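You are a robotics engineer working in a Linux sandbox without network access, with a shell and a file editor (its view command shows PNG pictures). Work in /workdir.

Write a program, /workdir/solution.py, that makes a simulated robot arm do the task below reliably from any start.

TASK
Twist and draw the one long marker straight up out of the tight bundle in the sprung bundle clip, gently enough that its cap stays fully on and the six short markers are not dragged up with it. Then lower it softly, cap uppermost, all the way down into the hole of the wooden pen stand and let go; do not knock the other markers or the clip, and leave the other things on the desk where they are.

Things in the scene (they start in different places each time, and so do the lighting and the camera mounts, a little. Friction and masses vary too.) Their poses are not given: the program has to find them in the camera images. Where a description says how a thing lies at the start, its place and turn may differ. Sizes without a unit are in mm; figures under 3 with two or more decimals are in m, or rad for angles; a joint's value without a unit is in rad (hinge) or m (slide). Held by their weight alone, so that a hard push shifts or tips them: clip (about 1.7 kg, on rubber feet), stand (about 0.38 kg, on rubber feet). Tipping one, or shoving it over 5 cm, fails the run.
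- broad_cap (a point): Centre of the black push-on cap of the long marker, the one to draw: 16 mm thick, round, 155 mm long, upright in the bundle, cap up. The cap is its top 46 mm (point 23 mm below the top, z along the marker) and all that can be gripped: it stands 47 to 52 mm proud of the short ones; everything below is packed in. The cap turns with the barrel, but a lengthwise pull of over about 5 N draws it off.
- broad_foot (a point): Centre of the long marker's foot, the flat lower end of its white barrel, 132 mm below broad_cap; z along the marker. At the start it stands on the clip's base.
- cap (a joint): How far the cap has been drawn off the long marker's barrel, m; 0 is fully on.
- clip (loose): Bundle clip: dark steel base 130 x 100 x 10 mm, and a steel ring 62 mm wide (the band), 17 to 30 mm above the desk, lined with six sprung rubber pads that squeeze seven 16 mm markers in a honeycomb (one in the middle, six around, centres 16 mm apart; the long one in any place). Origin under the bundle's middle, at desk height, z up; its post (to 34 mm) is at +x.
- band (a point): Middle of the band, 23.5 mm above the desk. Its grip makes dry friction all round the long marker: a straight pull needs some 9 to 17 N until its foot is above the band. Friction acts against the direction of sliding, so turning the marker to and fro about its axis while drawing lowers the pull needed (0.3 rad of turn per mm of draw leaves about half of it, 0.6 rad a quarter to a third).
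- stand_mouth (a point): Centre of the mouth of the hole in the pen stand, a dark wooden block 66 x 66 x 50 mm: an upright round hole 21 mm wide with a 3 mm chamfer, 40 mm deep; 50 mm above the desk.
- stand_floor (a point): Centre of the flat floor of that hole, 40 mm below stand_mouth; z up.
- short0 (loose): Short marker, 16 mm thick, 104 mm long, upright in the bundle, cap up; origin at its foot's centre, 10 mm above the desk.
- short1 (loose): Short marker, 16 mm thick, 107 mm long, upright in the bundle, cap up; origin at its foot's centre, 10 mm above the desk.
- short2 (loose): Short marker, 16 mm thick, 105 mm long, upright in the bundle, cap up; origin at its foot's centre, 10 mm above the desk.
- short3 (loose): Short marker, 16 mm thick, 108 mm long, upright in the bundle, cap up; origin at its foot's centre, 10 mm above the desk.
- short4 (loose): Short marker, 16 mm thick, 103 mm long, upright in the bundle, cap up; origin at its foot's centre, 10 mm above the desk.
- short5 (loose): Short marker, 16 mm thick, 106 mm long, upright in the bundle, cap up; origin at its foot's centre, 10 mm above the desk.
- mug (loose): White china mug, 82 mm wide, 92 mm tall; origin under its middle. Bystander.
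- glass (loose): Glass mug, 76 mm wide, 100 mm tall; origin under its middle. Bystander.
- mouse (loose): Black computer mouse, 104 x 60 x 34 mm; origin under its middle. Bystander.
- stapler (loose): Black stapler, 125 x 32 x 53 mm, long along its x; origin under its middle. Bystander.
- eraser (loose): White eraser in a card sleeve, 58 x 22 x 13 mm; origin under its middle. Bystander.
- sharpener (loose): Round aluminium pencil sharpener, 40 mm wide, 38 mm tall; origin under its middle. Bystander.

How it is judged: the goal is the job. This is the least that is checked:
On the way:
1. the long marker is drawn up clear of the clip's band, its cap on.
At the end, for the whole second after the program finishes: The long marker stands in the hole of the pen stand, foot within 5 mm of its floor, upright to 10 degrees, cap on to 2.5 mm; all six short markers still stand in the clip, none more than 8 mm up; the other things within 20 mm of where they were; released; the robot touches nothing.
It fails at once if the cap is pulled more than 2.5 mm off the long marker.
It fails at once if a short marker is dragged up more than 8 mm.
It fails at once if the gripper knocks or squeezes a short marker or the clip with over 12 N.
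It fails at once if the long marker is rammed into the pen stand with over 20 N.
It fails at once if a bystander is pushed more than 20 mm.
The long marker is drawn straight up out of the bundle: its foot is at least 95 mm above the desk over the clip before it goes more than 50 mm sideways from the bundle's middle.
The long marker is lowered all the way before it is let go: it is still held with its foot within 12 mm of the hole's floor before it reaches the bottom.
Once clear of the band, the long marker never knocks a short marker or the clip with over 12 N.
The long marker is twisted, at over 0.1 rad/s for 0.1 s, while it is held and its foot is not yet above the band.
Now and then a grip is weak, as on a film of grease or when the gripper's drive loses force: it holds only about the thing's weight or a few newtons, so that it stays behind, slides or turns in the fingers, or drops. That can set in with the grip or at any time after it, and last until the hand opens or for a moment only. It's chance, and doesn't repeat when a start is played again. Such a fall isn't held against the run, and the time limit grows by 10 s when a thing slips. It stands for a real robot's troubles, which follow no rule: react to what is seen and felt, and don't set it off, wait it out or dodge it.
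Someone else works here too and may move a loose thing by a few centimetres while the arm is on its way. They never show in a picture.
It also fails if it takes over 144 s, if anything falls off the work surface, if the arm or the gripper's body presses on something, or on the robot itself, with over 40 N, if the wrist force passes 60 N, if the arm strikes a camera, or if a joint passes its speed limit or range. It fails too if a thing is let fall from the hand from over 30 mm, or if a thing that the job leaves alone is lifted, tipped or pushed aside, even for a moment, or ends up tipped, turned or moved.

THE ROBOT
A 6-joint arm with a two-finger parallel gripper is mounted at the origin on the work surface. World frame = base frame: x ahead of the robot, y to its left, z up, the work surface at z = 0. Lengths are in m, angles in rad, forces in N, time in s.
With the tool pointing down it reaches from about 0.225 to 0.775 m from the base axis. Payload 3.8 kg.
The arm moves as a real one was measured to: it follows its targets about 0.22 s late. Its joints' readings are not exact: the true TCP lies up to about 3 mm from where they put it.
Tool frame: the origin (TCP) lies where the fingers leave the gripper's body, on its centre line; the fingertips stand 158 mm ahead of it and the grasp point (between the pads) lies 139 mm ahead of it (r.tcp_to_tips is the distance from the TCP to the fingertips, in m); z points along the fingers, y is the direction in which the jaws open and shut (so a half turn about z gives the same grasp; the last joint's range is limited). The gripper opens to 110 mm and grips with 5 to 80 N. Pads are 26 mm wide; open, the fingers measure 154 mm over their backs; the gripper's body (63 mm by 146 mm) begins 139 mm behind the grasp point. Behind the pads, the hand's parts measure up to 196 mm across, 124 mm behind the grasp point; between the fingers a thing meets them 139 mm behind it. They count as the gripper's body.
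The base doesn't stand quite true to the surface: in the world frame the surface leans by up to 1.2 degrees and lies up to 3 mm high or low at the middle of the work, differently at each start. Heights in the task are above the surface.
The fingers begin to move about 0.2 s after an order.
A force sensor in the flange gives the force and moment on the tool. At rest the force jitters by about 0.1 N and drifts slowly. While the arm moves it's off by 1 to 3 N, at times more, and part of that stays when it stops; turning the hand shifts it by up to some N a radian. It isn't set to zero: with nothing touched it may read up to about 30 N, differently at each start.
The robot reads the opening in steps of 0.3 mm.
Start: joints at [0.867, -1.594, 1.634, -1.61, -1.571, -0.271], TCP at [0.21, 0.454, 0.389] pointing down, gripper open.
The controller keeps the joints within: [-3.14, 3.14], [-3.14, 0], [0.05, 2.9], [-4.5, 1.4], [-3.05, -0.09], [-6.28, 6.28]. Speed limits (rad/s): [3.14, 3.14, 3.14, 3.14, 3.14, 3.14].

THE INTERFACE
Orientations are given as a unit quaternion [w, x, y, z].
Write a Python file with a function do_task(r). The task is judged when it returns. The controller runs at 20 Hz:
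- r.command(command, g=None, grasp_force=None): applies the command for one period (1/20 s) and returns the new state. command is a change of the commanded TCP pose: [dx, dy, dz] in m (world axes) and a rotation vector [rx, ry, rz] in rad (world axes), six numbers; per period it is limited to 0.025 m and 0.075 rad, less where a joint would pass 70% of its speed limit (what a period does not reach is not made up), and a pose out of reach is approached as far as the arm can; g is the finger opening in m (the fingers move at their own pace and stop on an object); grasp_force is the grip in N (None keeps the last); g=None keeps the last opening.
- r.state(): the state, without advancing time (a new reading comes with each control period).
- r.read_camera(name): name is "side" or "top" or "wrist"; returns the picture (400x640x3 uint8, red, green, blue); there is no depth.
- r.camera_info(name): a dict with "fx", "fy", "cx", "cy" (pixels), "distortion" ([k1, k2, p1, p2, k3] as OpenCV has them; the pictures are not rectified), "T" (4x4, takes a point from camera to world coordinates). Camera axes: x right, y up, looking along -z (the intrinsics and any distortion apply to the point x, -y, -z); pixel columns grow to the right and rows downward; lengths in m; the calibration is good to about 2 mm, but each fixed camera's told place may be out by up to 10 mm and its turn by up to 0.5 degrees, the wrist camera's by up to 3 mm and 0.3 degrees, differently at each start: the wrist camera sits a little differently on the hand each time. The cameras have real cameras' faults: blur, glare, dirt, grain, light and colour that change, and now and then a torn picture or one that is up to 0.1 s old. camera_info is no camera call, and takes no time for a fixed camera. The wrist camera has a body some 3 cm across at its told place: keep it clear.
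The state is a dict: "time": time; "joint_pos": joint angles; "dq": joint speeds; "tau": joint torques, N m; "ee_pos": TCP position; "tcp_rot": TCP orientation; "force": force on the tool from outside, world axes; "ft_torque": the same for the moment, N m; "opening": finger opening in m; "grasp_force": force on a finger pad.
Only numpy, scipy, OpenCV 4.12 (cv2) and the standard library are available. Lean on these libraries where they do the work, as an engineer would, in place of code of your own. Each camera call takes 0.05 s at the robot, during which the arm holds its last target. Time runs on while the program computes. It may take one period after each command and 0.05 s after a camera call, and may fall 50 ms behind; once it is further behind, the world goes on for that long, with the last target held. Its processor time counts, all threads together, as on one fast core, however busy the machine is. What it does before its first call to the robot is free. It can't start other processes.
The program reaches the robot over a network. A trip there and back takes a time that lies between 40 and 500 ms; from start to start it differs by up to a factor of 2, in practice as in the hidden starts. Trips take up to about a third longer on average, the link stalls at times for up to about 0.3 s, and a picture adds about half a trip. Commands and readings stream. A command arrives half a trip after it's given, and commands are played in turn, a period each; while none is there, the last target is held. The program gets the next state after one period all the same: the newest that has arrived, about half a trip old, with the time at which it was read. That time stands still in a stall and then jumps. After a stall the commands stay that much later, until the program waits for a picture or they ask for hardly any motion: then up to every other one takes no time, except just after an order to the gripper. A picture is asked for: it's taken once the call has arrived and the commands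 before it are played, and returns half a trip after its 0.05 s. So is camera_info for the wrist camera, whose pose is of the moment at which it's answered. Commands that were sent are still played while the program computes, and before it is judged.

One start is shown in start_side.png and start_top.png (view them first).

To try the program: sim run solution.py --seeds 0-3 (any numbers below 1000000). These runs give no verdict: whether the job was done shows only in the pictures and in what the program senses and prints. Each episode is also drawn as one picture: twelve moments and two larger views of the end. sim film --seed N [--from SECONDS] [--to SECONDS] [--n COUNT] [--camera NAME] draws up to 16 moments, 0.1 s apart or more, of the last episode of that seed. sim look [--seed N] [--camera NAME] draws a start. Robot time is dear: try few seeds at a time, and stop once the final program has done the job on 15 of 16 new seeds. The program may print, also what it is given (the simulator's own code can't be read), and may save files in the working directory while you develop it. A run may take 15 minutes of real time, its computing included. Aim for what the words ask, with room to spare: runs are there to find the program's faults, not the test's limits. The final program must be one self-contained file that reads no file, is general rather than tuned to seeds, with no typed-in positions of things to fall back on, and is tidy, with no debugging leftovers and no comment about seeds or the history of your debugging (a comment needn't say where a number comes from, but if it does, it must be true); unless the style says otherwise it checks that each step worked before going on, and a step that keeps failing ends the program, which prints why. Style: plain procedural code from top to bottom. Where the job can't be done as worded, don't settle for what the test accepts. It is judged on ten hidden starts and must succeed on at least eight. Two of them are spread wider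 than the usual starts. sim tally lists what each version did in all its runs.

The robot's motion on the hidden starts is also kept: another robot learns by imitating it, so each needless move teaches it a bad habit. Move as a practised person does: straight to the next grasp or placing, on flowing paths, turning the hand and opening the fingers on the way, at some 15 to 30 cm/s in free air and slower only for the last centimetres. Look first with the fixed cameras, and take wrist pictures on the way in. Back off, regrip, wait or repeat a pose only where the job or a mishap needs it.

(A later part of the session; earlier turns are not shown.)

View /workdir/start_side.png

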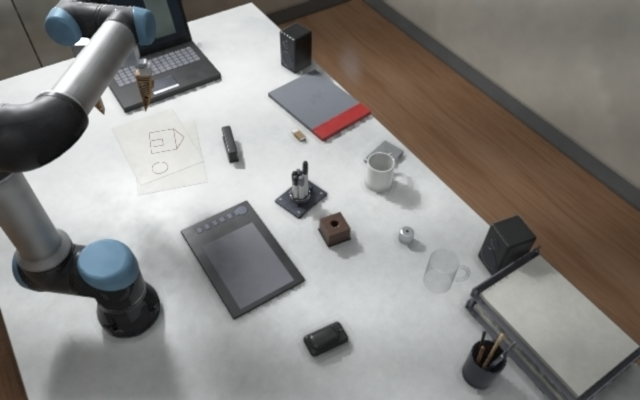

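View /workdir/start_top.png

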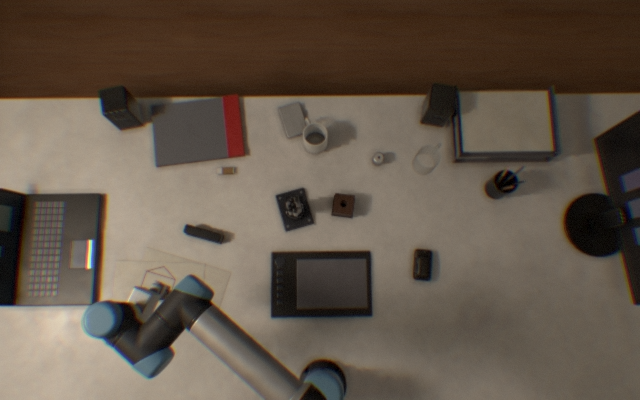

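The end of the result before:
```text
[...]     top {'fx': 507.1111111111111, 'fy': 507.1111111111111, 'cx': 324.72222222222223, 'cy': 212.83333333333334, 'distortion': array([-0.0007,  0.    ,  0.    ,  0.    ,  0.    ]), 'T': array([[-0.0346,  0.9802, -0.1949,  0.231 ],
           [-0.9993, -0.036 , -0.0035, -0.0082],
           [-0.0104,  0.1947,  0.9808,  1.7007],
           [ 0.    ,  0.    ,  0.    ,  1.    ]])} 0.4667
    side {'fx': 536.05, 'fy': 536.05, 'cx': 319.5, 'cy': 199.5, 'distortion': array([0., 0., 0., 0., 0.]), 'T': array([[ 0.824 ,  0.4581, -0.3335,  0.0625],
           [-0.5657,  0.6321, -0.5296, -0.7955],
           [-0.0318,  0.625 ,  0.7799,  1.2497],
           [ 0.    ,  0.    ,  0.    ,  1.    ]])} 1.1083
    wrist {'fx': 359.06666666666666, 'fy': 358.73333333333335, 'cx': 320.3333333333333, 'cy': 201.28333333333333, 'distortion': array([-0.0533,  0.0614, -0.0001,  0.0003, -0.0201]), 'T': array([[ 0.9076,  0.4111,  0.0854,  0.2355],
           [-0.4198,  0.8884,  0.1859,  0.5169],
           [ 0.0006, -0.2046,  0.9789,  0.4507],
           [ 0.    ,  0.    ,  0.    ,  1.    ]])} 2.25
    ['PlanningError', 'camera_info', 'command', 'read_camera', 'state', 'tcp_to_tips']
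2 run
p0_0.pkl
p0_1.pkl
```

```bash
cd /workdir; mkdir -p looks; time (for s in $(seq 0 47); do for c in side top; do p=$(sim look --seed $s --camera $c | awk '{print $2}'); mv $p looks/${c}_$s.png; done; done); for s in $(seq 0 23); do p=$(sim look --seed $s --camera wrist | awk '{print $2}'); mv $p looks/wrist_$s.png; done
python3 -c "
import cv2,numpy as np
I=[cv2.resize(cv2.imread(f'looks/top_{i}.png')[110:310,160:480],None,fx=1.2,fy=1.2,interpolation=cv2.INTER_CUBIC) for i in range(48)]
for j in (0,1): cv2.imwrite(f'm{j}.png',np.vstack([np.hstack(I[k:k+4]) for k in range(24*j,24*j+24,4)]))
"
```

View /workdir/m0.png

View /workdir/m1.png

```text

real	3m42.621s
user	0m4.196s
sys	0m1.196s
```

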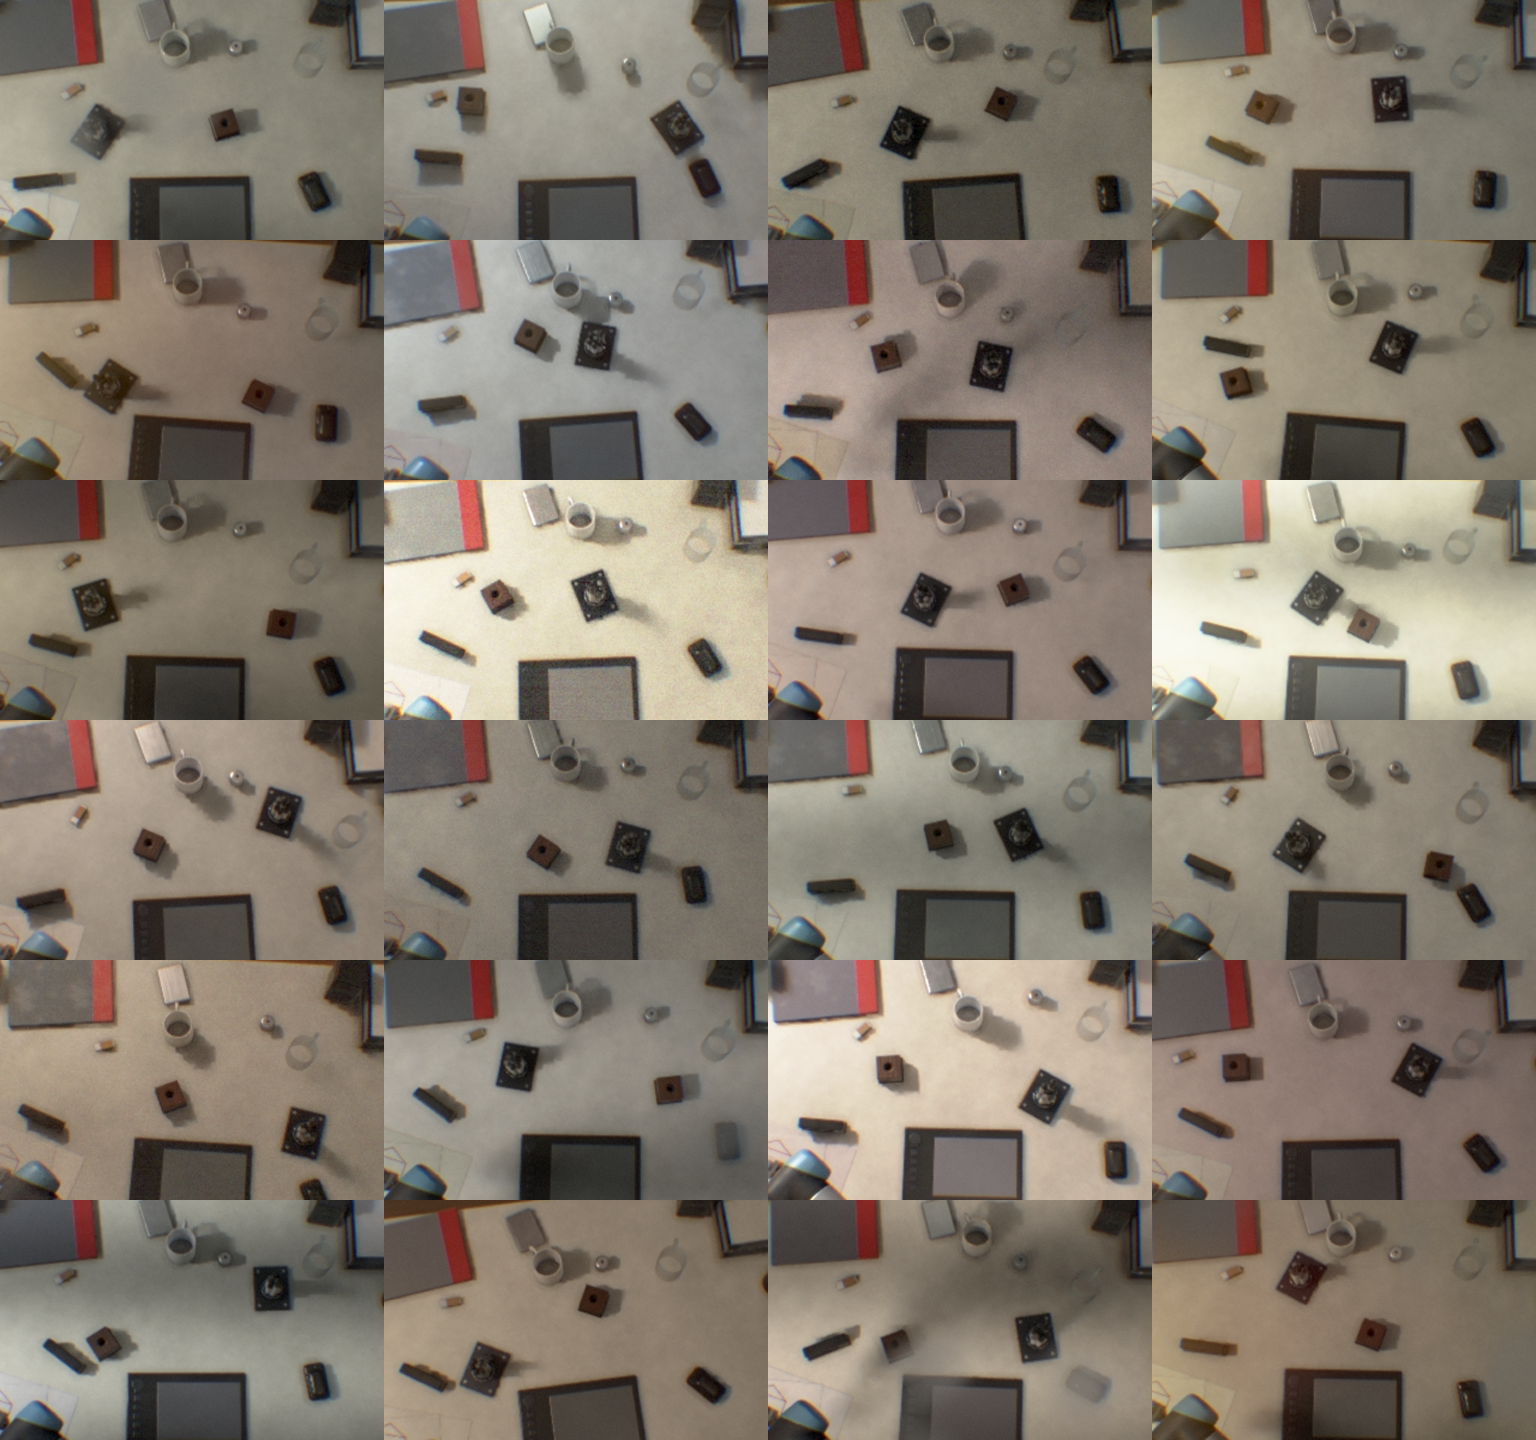

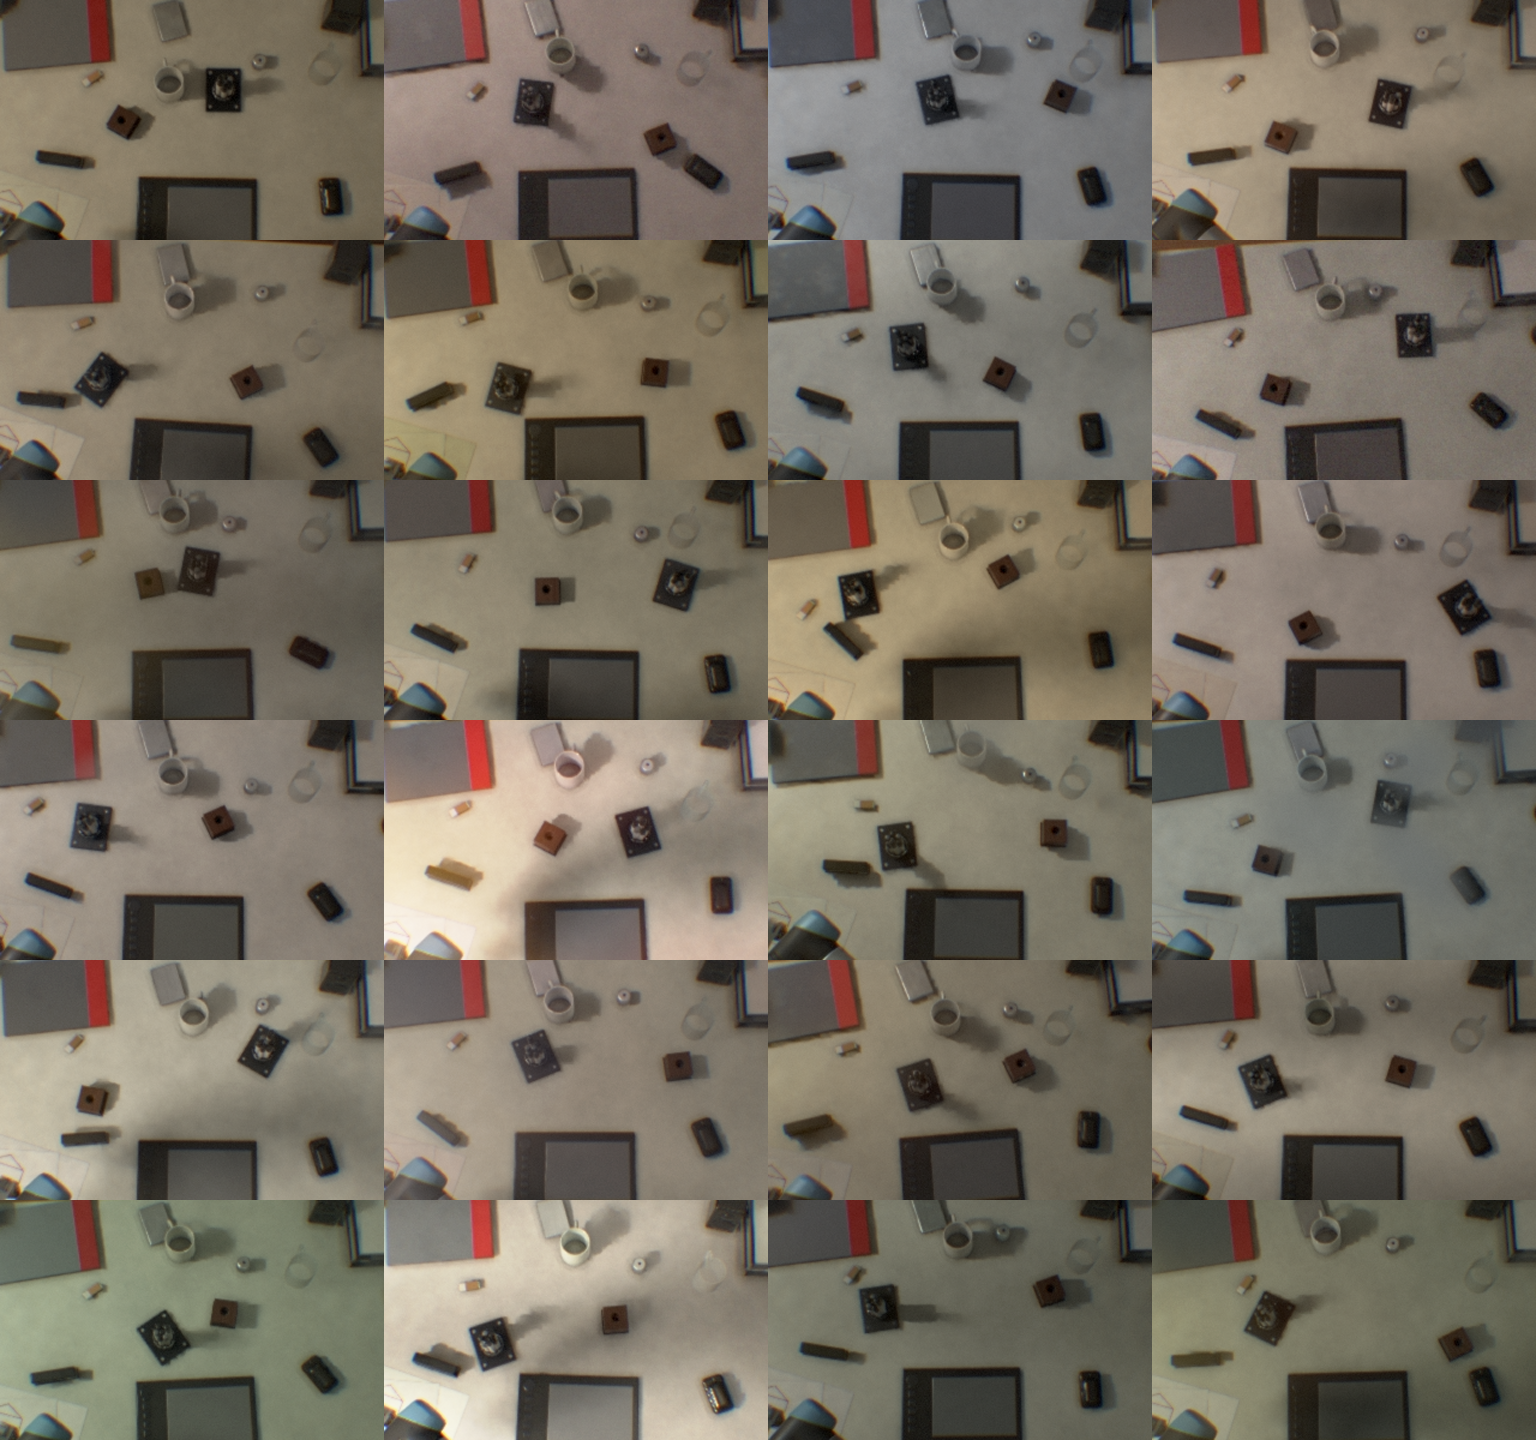

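```bash
cd /workdir; cat > lib.py <<'E'
import cv2, numpy as np
from scipy.spatial.transform import Rotation as Rot
FLIP=np.diag([1.,-1.,-1.])
def project(cam,pts):
    p=(np.asarray(pts,float)-cam['T'][:3,3])@cam['T'][:3,:3]@FLIP
    x,y=p[...,0]/p[...,2],p[...,1]/p[...,2]
    k1,k2,p1,p2,k3=cam['distortion']
    q=np.minimum(x*x+y*y,1.5); f=1+q*(k1+q*(k2+q*k3))
    return np.stack([cam['fx']*(x*f+2*p1*x*y+p2*(q+2*x*x))+cam['cx'],cam['fy']*(y*f+2*p2*x*y+p1*(q+2*y*y))+cam['cy']],-1)
def plan_view(img,cam,xs,ys,z):
    X,Y=np.meshgrid(xs,ys,indexing='ij')
    uv=project(cam,np.dstack([X,Y,np.full_like(X,z)])).astype(np.float32)
    return cv2.remap(img,uv,None,cv2.INTER_LINEAR,borderMode=cv2.BORDER_REPLICATE)
def soft(d,w): return np.clip(0.5-d/w,0,1)
def template(kind,yaw,step):
    half=0.10 if kind=='clip' else 0.064
    n=int(half/step); g=np.arange(-n,n+1)*step
    X,Y=np.meshgrid(g,g,indexing='ij')
    u,v=X*np.cos(yaw)+Y*np.sin(yaw),Y*np.cos(yaw)-X*np.sin(yaw)
    rad=np.hypot(X,Y)
    if kind=='clip':
        d=np.maximum(abs(u)-.065,abs(v)-.05)
        t=-soft(d,2*step)+0.25*soft(rad-.031,2*step)
    else:
        d=np.maximum(abs(u),abs(v))-.034
        t=-soft(d,2*step)-0.6*soft(rad-.011,2*step)
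    return t.astype(np.float32),(d<0.018).astype(np.float32)
def ncc(view,t,m):
    m=m/m.sum(); t=(t-(t*m).sum())*m; t/=np.sqrt((t*t/np.maximum(m,1e-9)).sum())
    f=lambda a,k:cv2.filter2D(a,-1,k,borderType=cv2.BORDER_REPLICATE)
    var=f(view*view,m)-f(view,m)**2
    return f(view,t)/np.sqrt(np.maximum(var,0)+0.08**2)
def search(img,cam,kind,step=0.004):
    xs=np.arange(0.25,0.85,step); ys=np.arange(-0.55,0.55,step)
    view=np.log(plan_view(img,cam,xs,ys,0.01 if kind=='clip' else 0.045).astype(np.float32)+8)
    grey=view.mean(2); grey-=grey.mean()
    yaws=np.arange(0,np.pi if kind=='clip' else np.pi/2,np.pi/12)
    S=np.array([ncc(grey,*template(kind,a,step)) for a in yaws])
    s=S.max(0)
    if kind=='stand':
        red=view[...,0]-view[...,1]
        red=cv2.blur(red,(13,13))-cv2.blur(red,(41,41))
        s=s+np.clip(red,-.1,.1)*2
    out=[]
    s=s.copy()
    for k in range(2):
        i,j=np.unravel_index(s.argmax(),s.shape)
        out.append((xs[i],ys[j],yaws[S[:,i,j].argmax()],float(s[i,j])))
        s[max(i-15,0):i+15,max(j-15,0):j+15]=-1
    return out
E
cat > t1.py <<'E'
from lib import *
import pickle,time
cam=pickle.load(open('data/p0_0.pkl','rb'))['top'][1]
np.set_printoptions(precision=2,suppress=True,linewidth=200)
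for s in range(48):
    img=cv2.imread(f'looks/top_{s}.png')[...,::-1].copy()
    t=time.time();a=search(img,cam,'clip');b=search(img,cam,'stand')
    print(s,np.array(a).ravel(),np.array(b).ravel(),round(time.time()-t,2))
E
python3 t1.py
```

```text
0 [0.55 0.28 2.62 0.75 0.35 0.15 0.   0.63] [ 0.55 -0.08  0.26  1.06  0.78  0.3   0.    0.85] 0.26
1 [ 0.55 -0.27  0.52  0.9   0.46  0.4   1.57  0.74] [ 0.63  0.3   0.    0.94  0.38 -0.33  0.26  0.89] 0.23
2 [0.55 0.17 2.62 0.87 0.35 0.13 0.   0.64] [ 0.61 -0.11  1.05  1.06  0.76  0.31  0.26  0.86] 0.26
3 [ 0.63 -0.12  0.    0.86  0.62  0.22  1.31  0.69] [0.62 0.24 1.31 0.92 0.8  0.25 0.   0.9 ] 0.27
4 [ 0.51  0.24  2.62  0.83  0.46 -0.2   1.05  0.64] [ 0.47 -0.17  1.05  1.09  0.4  -0.35  1.31  0.91] 0.23
5 [ 0.62 -0.04  2.88  0.89  0.35  0.13  0.    0.66] [ 0.64  0.14  1.05  1.    0.37 -0.31  0.52  0.91] 0.21
6 [ 0.56 -0.07  2.88  0.91  0.35  0.15  0.    0.7 ] [0.59 0.22 0.26 1.04 0.78 0.29 0.   0.87] 0.21
7 [ 0.61 -0.13  2.62  0.89  0.85 -0.47  1.57  0.64] [ 0.51  0.31  0.26  0.97  0.36 -0.33  0.52  0.89] 0.2
8 [0.58 0.29 0.26 0.87 0.36 0.16 0.   0.62] [ 0.49 -0.23  1.31  1.11  0.36 -0.35  0.26  0.88] 0.21
9 [ 0.59 -0.04  0.26  0.89  0.35  0.13  0.    0.65] [0.59 0.23 0.52 0.94 0.75 0.29 0.   0.87] 0.22
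10 [ 0.58  0.11  2.62  0.89  0.6  -0.17  1.83  0.62] [ 0.59 -0.14  0.26  1.07  0.81  0.29  0.    0.87] 0.24
11 [0.59 0.09 2.62 0.84 0.82 0.27 0.   0.63] [ 0.5  -0.04  1.05  1.02  0.78  0.26  0.    0.86] 0.23
12 [ 0.65 -0.24  2.88  0.85  0.4   0.43  1.83  0.71] [ 0.55  0.13  1.05  0.94  0.36 -0.36  0.26  0.89] 0.24
13 [ 0.55 -0.13  2.88  0.89  0.36  0.13  0.    0.65] [ 0.54  0.1   1.05  1.01  0.42 -0.3   0.    0.81] 0.25
14 [ 0.59 -0.15  0.26  0.87  0.38  0.15  0.    0.67] [ 0.59  0.07  0.26  0.99  0.39 -0.33  0.26  0.82] 0.25
15 [0.57 0.14 2.62 0.84 0.37 0.13 0.   0.65] [ 0.49 -0.24  1.31  1.07  0.37 -0.34  0.52  0.89] 0.21
16 [ 0.41 -0.29  2.88  0.9   0.51  0.06  0.26  0.64] [0.53 0.07 0.26 0.98 0.45 0.4  1.31 0.85] 0.21
17 [0.62 0.18 2.88 0.88 0.36 0.13 0.   0.64] [ 0.53 -0.24  0.    1.08  0.79  0.27  0.    0.84] 0.22
18 [ 0.52 -0.22  2.62  0.9   0.6   0.19  1.31  0.66] [0.61 0.21 0.   0.91 0.8  0.26 0.   0.79] 0.2
19 [ 0.6  -0.19  2.62  0.9   0.35  0.15  0.    0.65] [ 0.62  0.31  0.    0.97  0.37 -0.34  0.52  0.88] 0.19
20 [ 0.66 -0.22  0.    0.87  0.83  0.32  0.    0.63] [0.51 0.26 0.52 0.96 0.79 0.3  0.   0.88] 0.2
21 [0.45 0.27 2.62 0.8  0.76 0.36 0.26 0.62] [ 0.62 -0.04  1.31  1.06  0.37 -0.35  0.79  0.89] 0.17
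22 [ 0.52 -0.2   0.    0.81  0.83  0.29  0.    0.62] [0.51 0.19 0.26 1.04 0.79 0.27 0.   0.88] 0.16
23 [0.71 0.13 2.62 0.84 0.85 0.3  0.   0.63] [ 0.53 -0.06  1.31  1.04  0.72  0.1   1.05  0.9 ] 0.21
24 [ 0.66 -0.08  0.    0.85  0.58  0.19  1.05  0.6 ] [0.57 0.2  1.05 0.97 0.78 0.27 0.   0.89] 0.23
25 [0.63 0.13 2.88 0.84 0.42 0.33 2.09 0.68] [ 0.51 -0.22  0.26  1.05  0.78  0.29  0.    0.83] 0.19
26 [0.64 0.07 0.26 0.88 0.37 0.13 0.   0.65] [ 0.63 -0.27  1.05  1.07  0.79  0.27  0.    0.8 ] 0.2
27 [ 0.62 -0.12  2.88  0.89  0.53  0.17  1.31  0.67] [0.53 0.19 1.05 0.99 0.81 0.27 0.   0.88] 0.2
28 [ 0.53  0.27  2.36  0.83  0.84 -0.45  1.57  0.65] [ 0.5  -0.14  0.52  1.07  0.78  0.25  0.    0.85] 0.2
29 [0.51 0.21 2.88 0.83 0.35 0.11 0.   0.62] [ 0.53 -0.2   1.31  1.1   0.38 -0.39  0.26  0.9 ] 0.2
30 [0.62 0.16 0.   0.82 0.34 0.14 0.   0.66] [ 0.53 -0.09  1.05  1.05  0.75  0.29  0.    0.81] 0.18
31 [ 0.64 -0.19  0.    0.87  0.33  0.13  0.    0.63] [0.49 0.2  1.31 1.01 0.74 0.31 0.26 0.87] 0.18
32 [ 0.66 -0.01  2.88  0.88  0.37 -0.1   0.    0.6 ] [ 0.62  0.13  0.26  1.03  0.41 -0.32  1.05  0.91] 0.2
33 [ 0.61 -0.27  2.88  0.84  0.85  0.29  0.    0.6 ] [0.6  0.09 0.   1.   0.81 0.27 0.   0.89] 0.2
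34 [0.61 0.3  0.26 0.85 0.35 0.13 0.   0.68] [ 0.65 -0.11  0.52  1.09  0.44 -0.36  0.    0.94] 0.18
35 [ 0.55 -0.33  0.52  0.9   0.35  0.13  0.    0.65] [ 0.5   0.12  0.52  1.    0.39 -0.37  0.    0.84] 0.16
36 [0.63 0.3  2.88 0.81 0.36 0.16 0.   0.67] [ 0.62 -0.07  0.52  1.01  0.68  0.44  0.    0.78] 0.18
37 [ 0.59 -0.16  0.26  0.9   0.34  0.11  0.    0.69] [ 0.58  0.08  1.05  1.03  0.42 -0.38  0.    0.98] 0.17
38 [0.57 0.19 0.   0.85 0.38 0.13 0.   0.64] [ 0.58 -0.25  0.    0.98  0.38 -0.37  0.    0.89] 0.18
39 [ 0.68 -0.12  2.88  0.8   0.35  0.13  0.    0.64] [0.52 0.23 1.31 1.04 0.77 0.31 0.   0.8 ] 0.2
40 [ 0.66 -0.19  2.62  0.88  0.35  0.12  0.    0.71] [ 0.53  0.29  1.31  0.99  0.37 -0.33  0.26  0.84] 0.24
41 [ 0.65  0.13  0.26  0.83  0.61 -0.3   1.83  0.62] [ 0.6  -0.27  0.    1.04  0.42 -0.33  0.26  0.82] 0.22
42 [0.57 0.13 0.26 0.85 0.45 0.43 2.09 0.65] [ 0.6  -0.15  0.26  0.97  0.53  0.1   0.26  0.88] 0.23
43 [0.58 0.24 0.26 0.83 0.83 0.31 0.   0.62] [ 0.59 -0.15  1.31  1.07  0.79  0.29  0.    0.87] 0.19
44 [0.53 0.09 0.52 0.89 0.35 0.13 0.   0.65] [ 0.59 -0.08  1.31  1.05  0.76  0.29  0.    0.87] 0.19
45 [0.52 0.25 0.26 0.85 0.37 0.13 0.   0.68] [ 0.57 -0.09  0.    1.07  0.79  0.27  0.    0.86] 0.21
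46 [0.62 0.24 0.   0.8  0.84 0.3  0.   0.62] [ 0.64 -0.24  0.26  1.03  0.8   0.28  0.    0.88] 0.21
47 [0.59 0.22 2.62 0.86 0.37 0.13 0.   0.65] [ 0.49 -0.29  0.26  1.04  0.6   0.19  1.05  0.88] 0.18
```

```bash
cd /workdir; cat > mot.py <<'E'
def rot_of(s): return Rot.from_quat(s['tcp_rot'],scalar_first=True)
def down(yaw): return Rot.from_euler('z',yaw)*Rot.from_euler('y',np.pi)
def move(r,A,p,R,g=None,v=0.3,hold=0):
    p=np.array(p,float);d=p-A['p']; w=(R*A['R'].inv()).as_rotvec()
    T=max(np.linalg.norm(d)/v*1.5,np.linalg.norm(w)/1.3*1.6,0.5); n=int(T*20)+1
    u=np.linspace(0,1,n+1); u=u*u*(3-2*u)
    for k in np.diff(u): r.command(np.r_[d*k,w*k],g=g)
    A['p']=p;A['R']=R
    for k in range(hold): r.command(np.zeros(6))
E
cat lib.py mot.py > probe1.py; cat >> probe1.py <<'E'
import pickle,os
def do_task(r):
    s=r.state();A={'p':s['ee_pos'].copy(),'R':rot_of(s)}
    D={c:(r.read_camera(c),r.camera_info(c)) for c in('top','side')}
    c=search(*D['top'],'clip')[0];st=search(*D['top'],'stand')[0];print(c,st)
    D['clip']=c;D['stand']=st;D['w']=[]
    def snap(): 
        im=r.read_camera('wrist');D['w'].append((im,r.camera_info('wrist'),r.state()))
    snap()
    c=np.array([c[0],c[1],0]);st=np.array([st[0],st[1],0])
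    Y=0.6
    for off,z,yaw,g in [((0.04,0.14,0),.37,1.0,.06),((0.03,0.06,0),.37,.8,.06),((0,0,0),.40,Y,.06),((0,0,0),.345,Y,.05),((0,0,0),.345,Y-1.5,.04)]:
        move(r,A,c+off+[0,0,z],down(yaw),g,hold=10);snap()
    for z in(.47,.37):
        move(r,A,st+[0,0,z],down(0),g=0.016,hold=10);snap()
    pickle.dump(D,open(f'data/p1_{len(os.listdir("data"))}.pkl','wb'))
E
sim run probe1.py --seeds 0-4; ls data
cat > v1.py <<'E'
import pickle,cv2,numpy as np,sys
for k,f in enumerate(sys.argv[1:]):
    D=pickle.load(open(f,'rb'))
    I=[w[0][...,::-1] for w in D['w'][:8]]+[D['side'][0][...,::-1]]
    cv2.imwrite(f'm{k}.png',np.vstack([np.hstack(I[k:k+3]) for k in (0,3,6)]))
E
python3 v1.py data/p1_*
```

View /workdir/m0.png

View /workdir/m4.png

```text
seed 0: ran (24.88 s, 0.15 s of it while the program computed)
  peaks (forces smoothed over 0.04 s; joint_speed as a share of its limit): {'wrist_N': 1.73, 'joint_speed': 0.38}
  printed:
    (np.float64(0.5620000000000003), np.float64(0.25000000000000067), np.float64(2.617993877991494), 0.761259138584137) (np.float64(0.5620000000000003), np.float64(-0.10199999999999965), np.float64(0.2617993877991494), 1.070151925086975)
seed 1: ran (26.44 s, 0.17 s of it while the program computed)
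  peaks (forces smoothed over 0.04 s; joint_speed as a share of its limit): {'wrist_N': 1.33, 'joint_speed': 0.36}
  printed:
    (np.float64(0.5460000000000003), np.float64(-0.2699999999999998), np.float64(0.5235987755982988), 0.9019684791564941) (np.float64(0.6300000000000003), np.float64(0.3020000000000007), np.float64(0.0), 0.9413589239120483)
seed 2: ran (20.4 s, 0.2 s of it while the program computed)
  peaks (forces smoothed over 0.04 s; joint_speed as a share of its limit): {'wrist_N': 1.23, 'joint_speed': 0.39}
  printed:
    (np.float64(0.5700000000000003), np.float64(0.15000000000000058), np.float64(2.617993877991494), 0.8879299759864807) (np.float64(0.6260000000000003), np.float64(-0.12999999999999967), np.float64(1.0471975511965976), 1.0549553632736206)
seed 3: ran (22.06 s, 0.1 s of it while the program computed)
  peaks (forces smoothed over 0.04 s; joint_speed as a share of its limit): {'wrist_N': 1.33, 'joint_speed': 0.36}; upsets: ['stand was moved 25 mm at 3.7 s']
  printed:
    (np.float64(0.6260000000000003), np.float64(-0.11799999999999966), np.float64(0.0), 0.8425087928771973) (np.float64(0.5860000000000003), np.float64(0.23800000000000066), np.float64(1.308996938995747), 0.9223687052726746)
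seed 4: ran (22.78 s, 0.13 s of it while the program computed)
  peaks (forces smoothed over 0.04 s; joint_speed as a share of its limit): {'wrist_N': 1.33, 'joint_speed': 0.38}
  printed:
    (np.float64(0.4900000000000002), np.float64(0.23400000000000065), np.float64(2.617993877991494), 0.8508639335632324) (np.float64(0.4860000000000002), np.float64(-0.17799999999999971), np.float64(1.308996938995747), 1.0706202983856201)
seed 0 drawn, picture: /workdir/pics/film_7_0.png
seed 1 drawn, picture: /workdir/pics/film_7_1.png
seed 2 drawn, picture: /workdir/pics/film_7_2.png
seed 3 drawn, picture: /workdir/pics/film_7_3.png
seed 4 drawn, picture: /workdir/pics/film_7_4.png
5 run
p0_0.pkl
p0_1.pkl
p1_2.pkl
p1_3.pkl
p1_4.pkl
p1_5.pkl
p1_6.pkl
```

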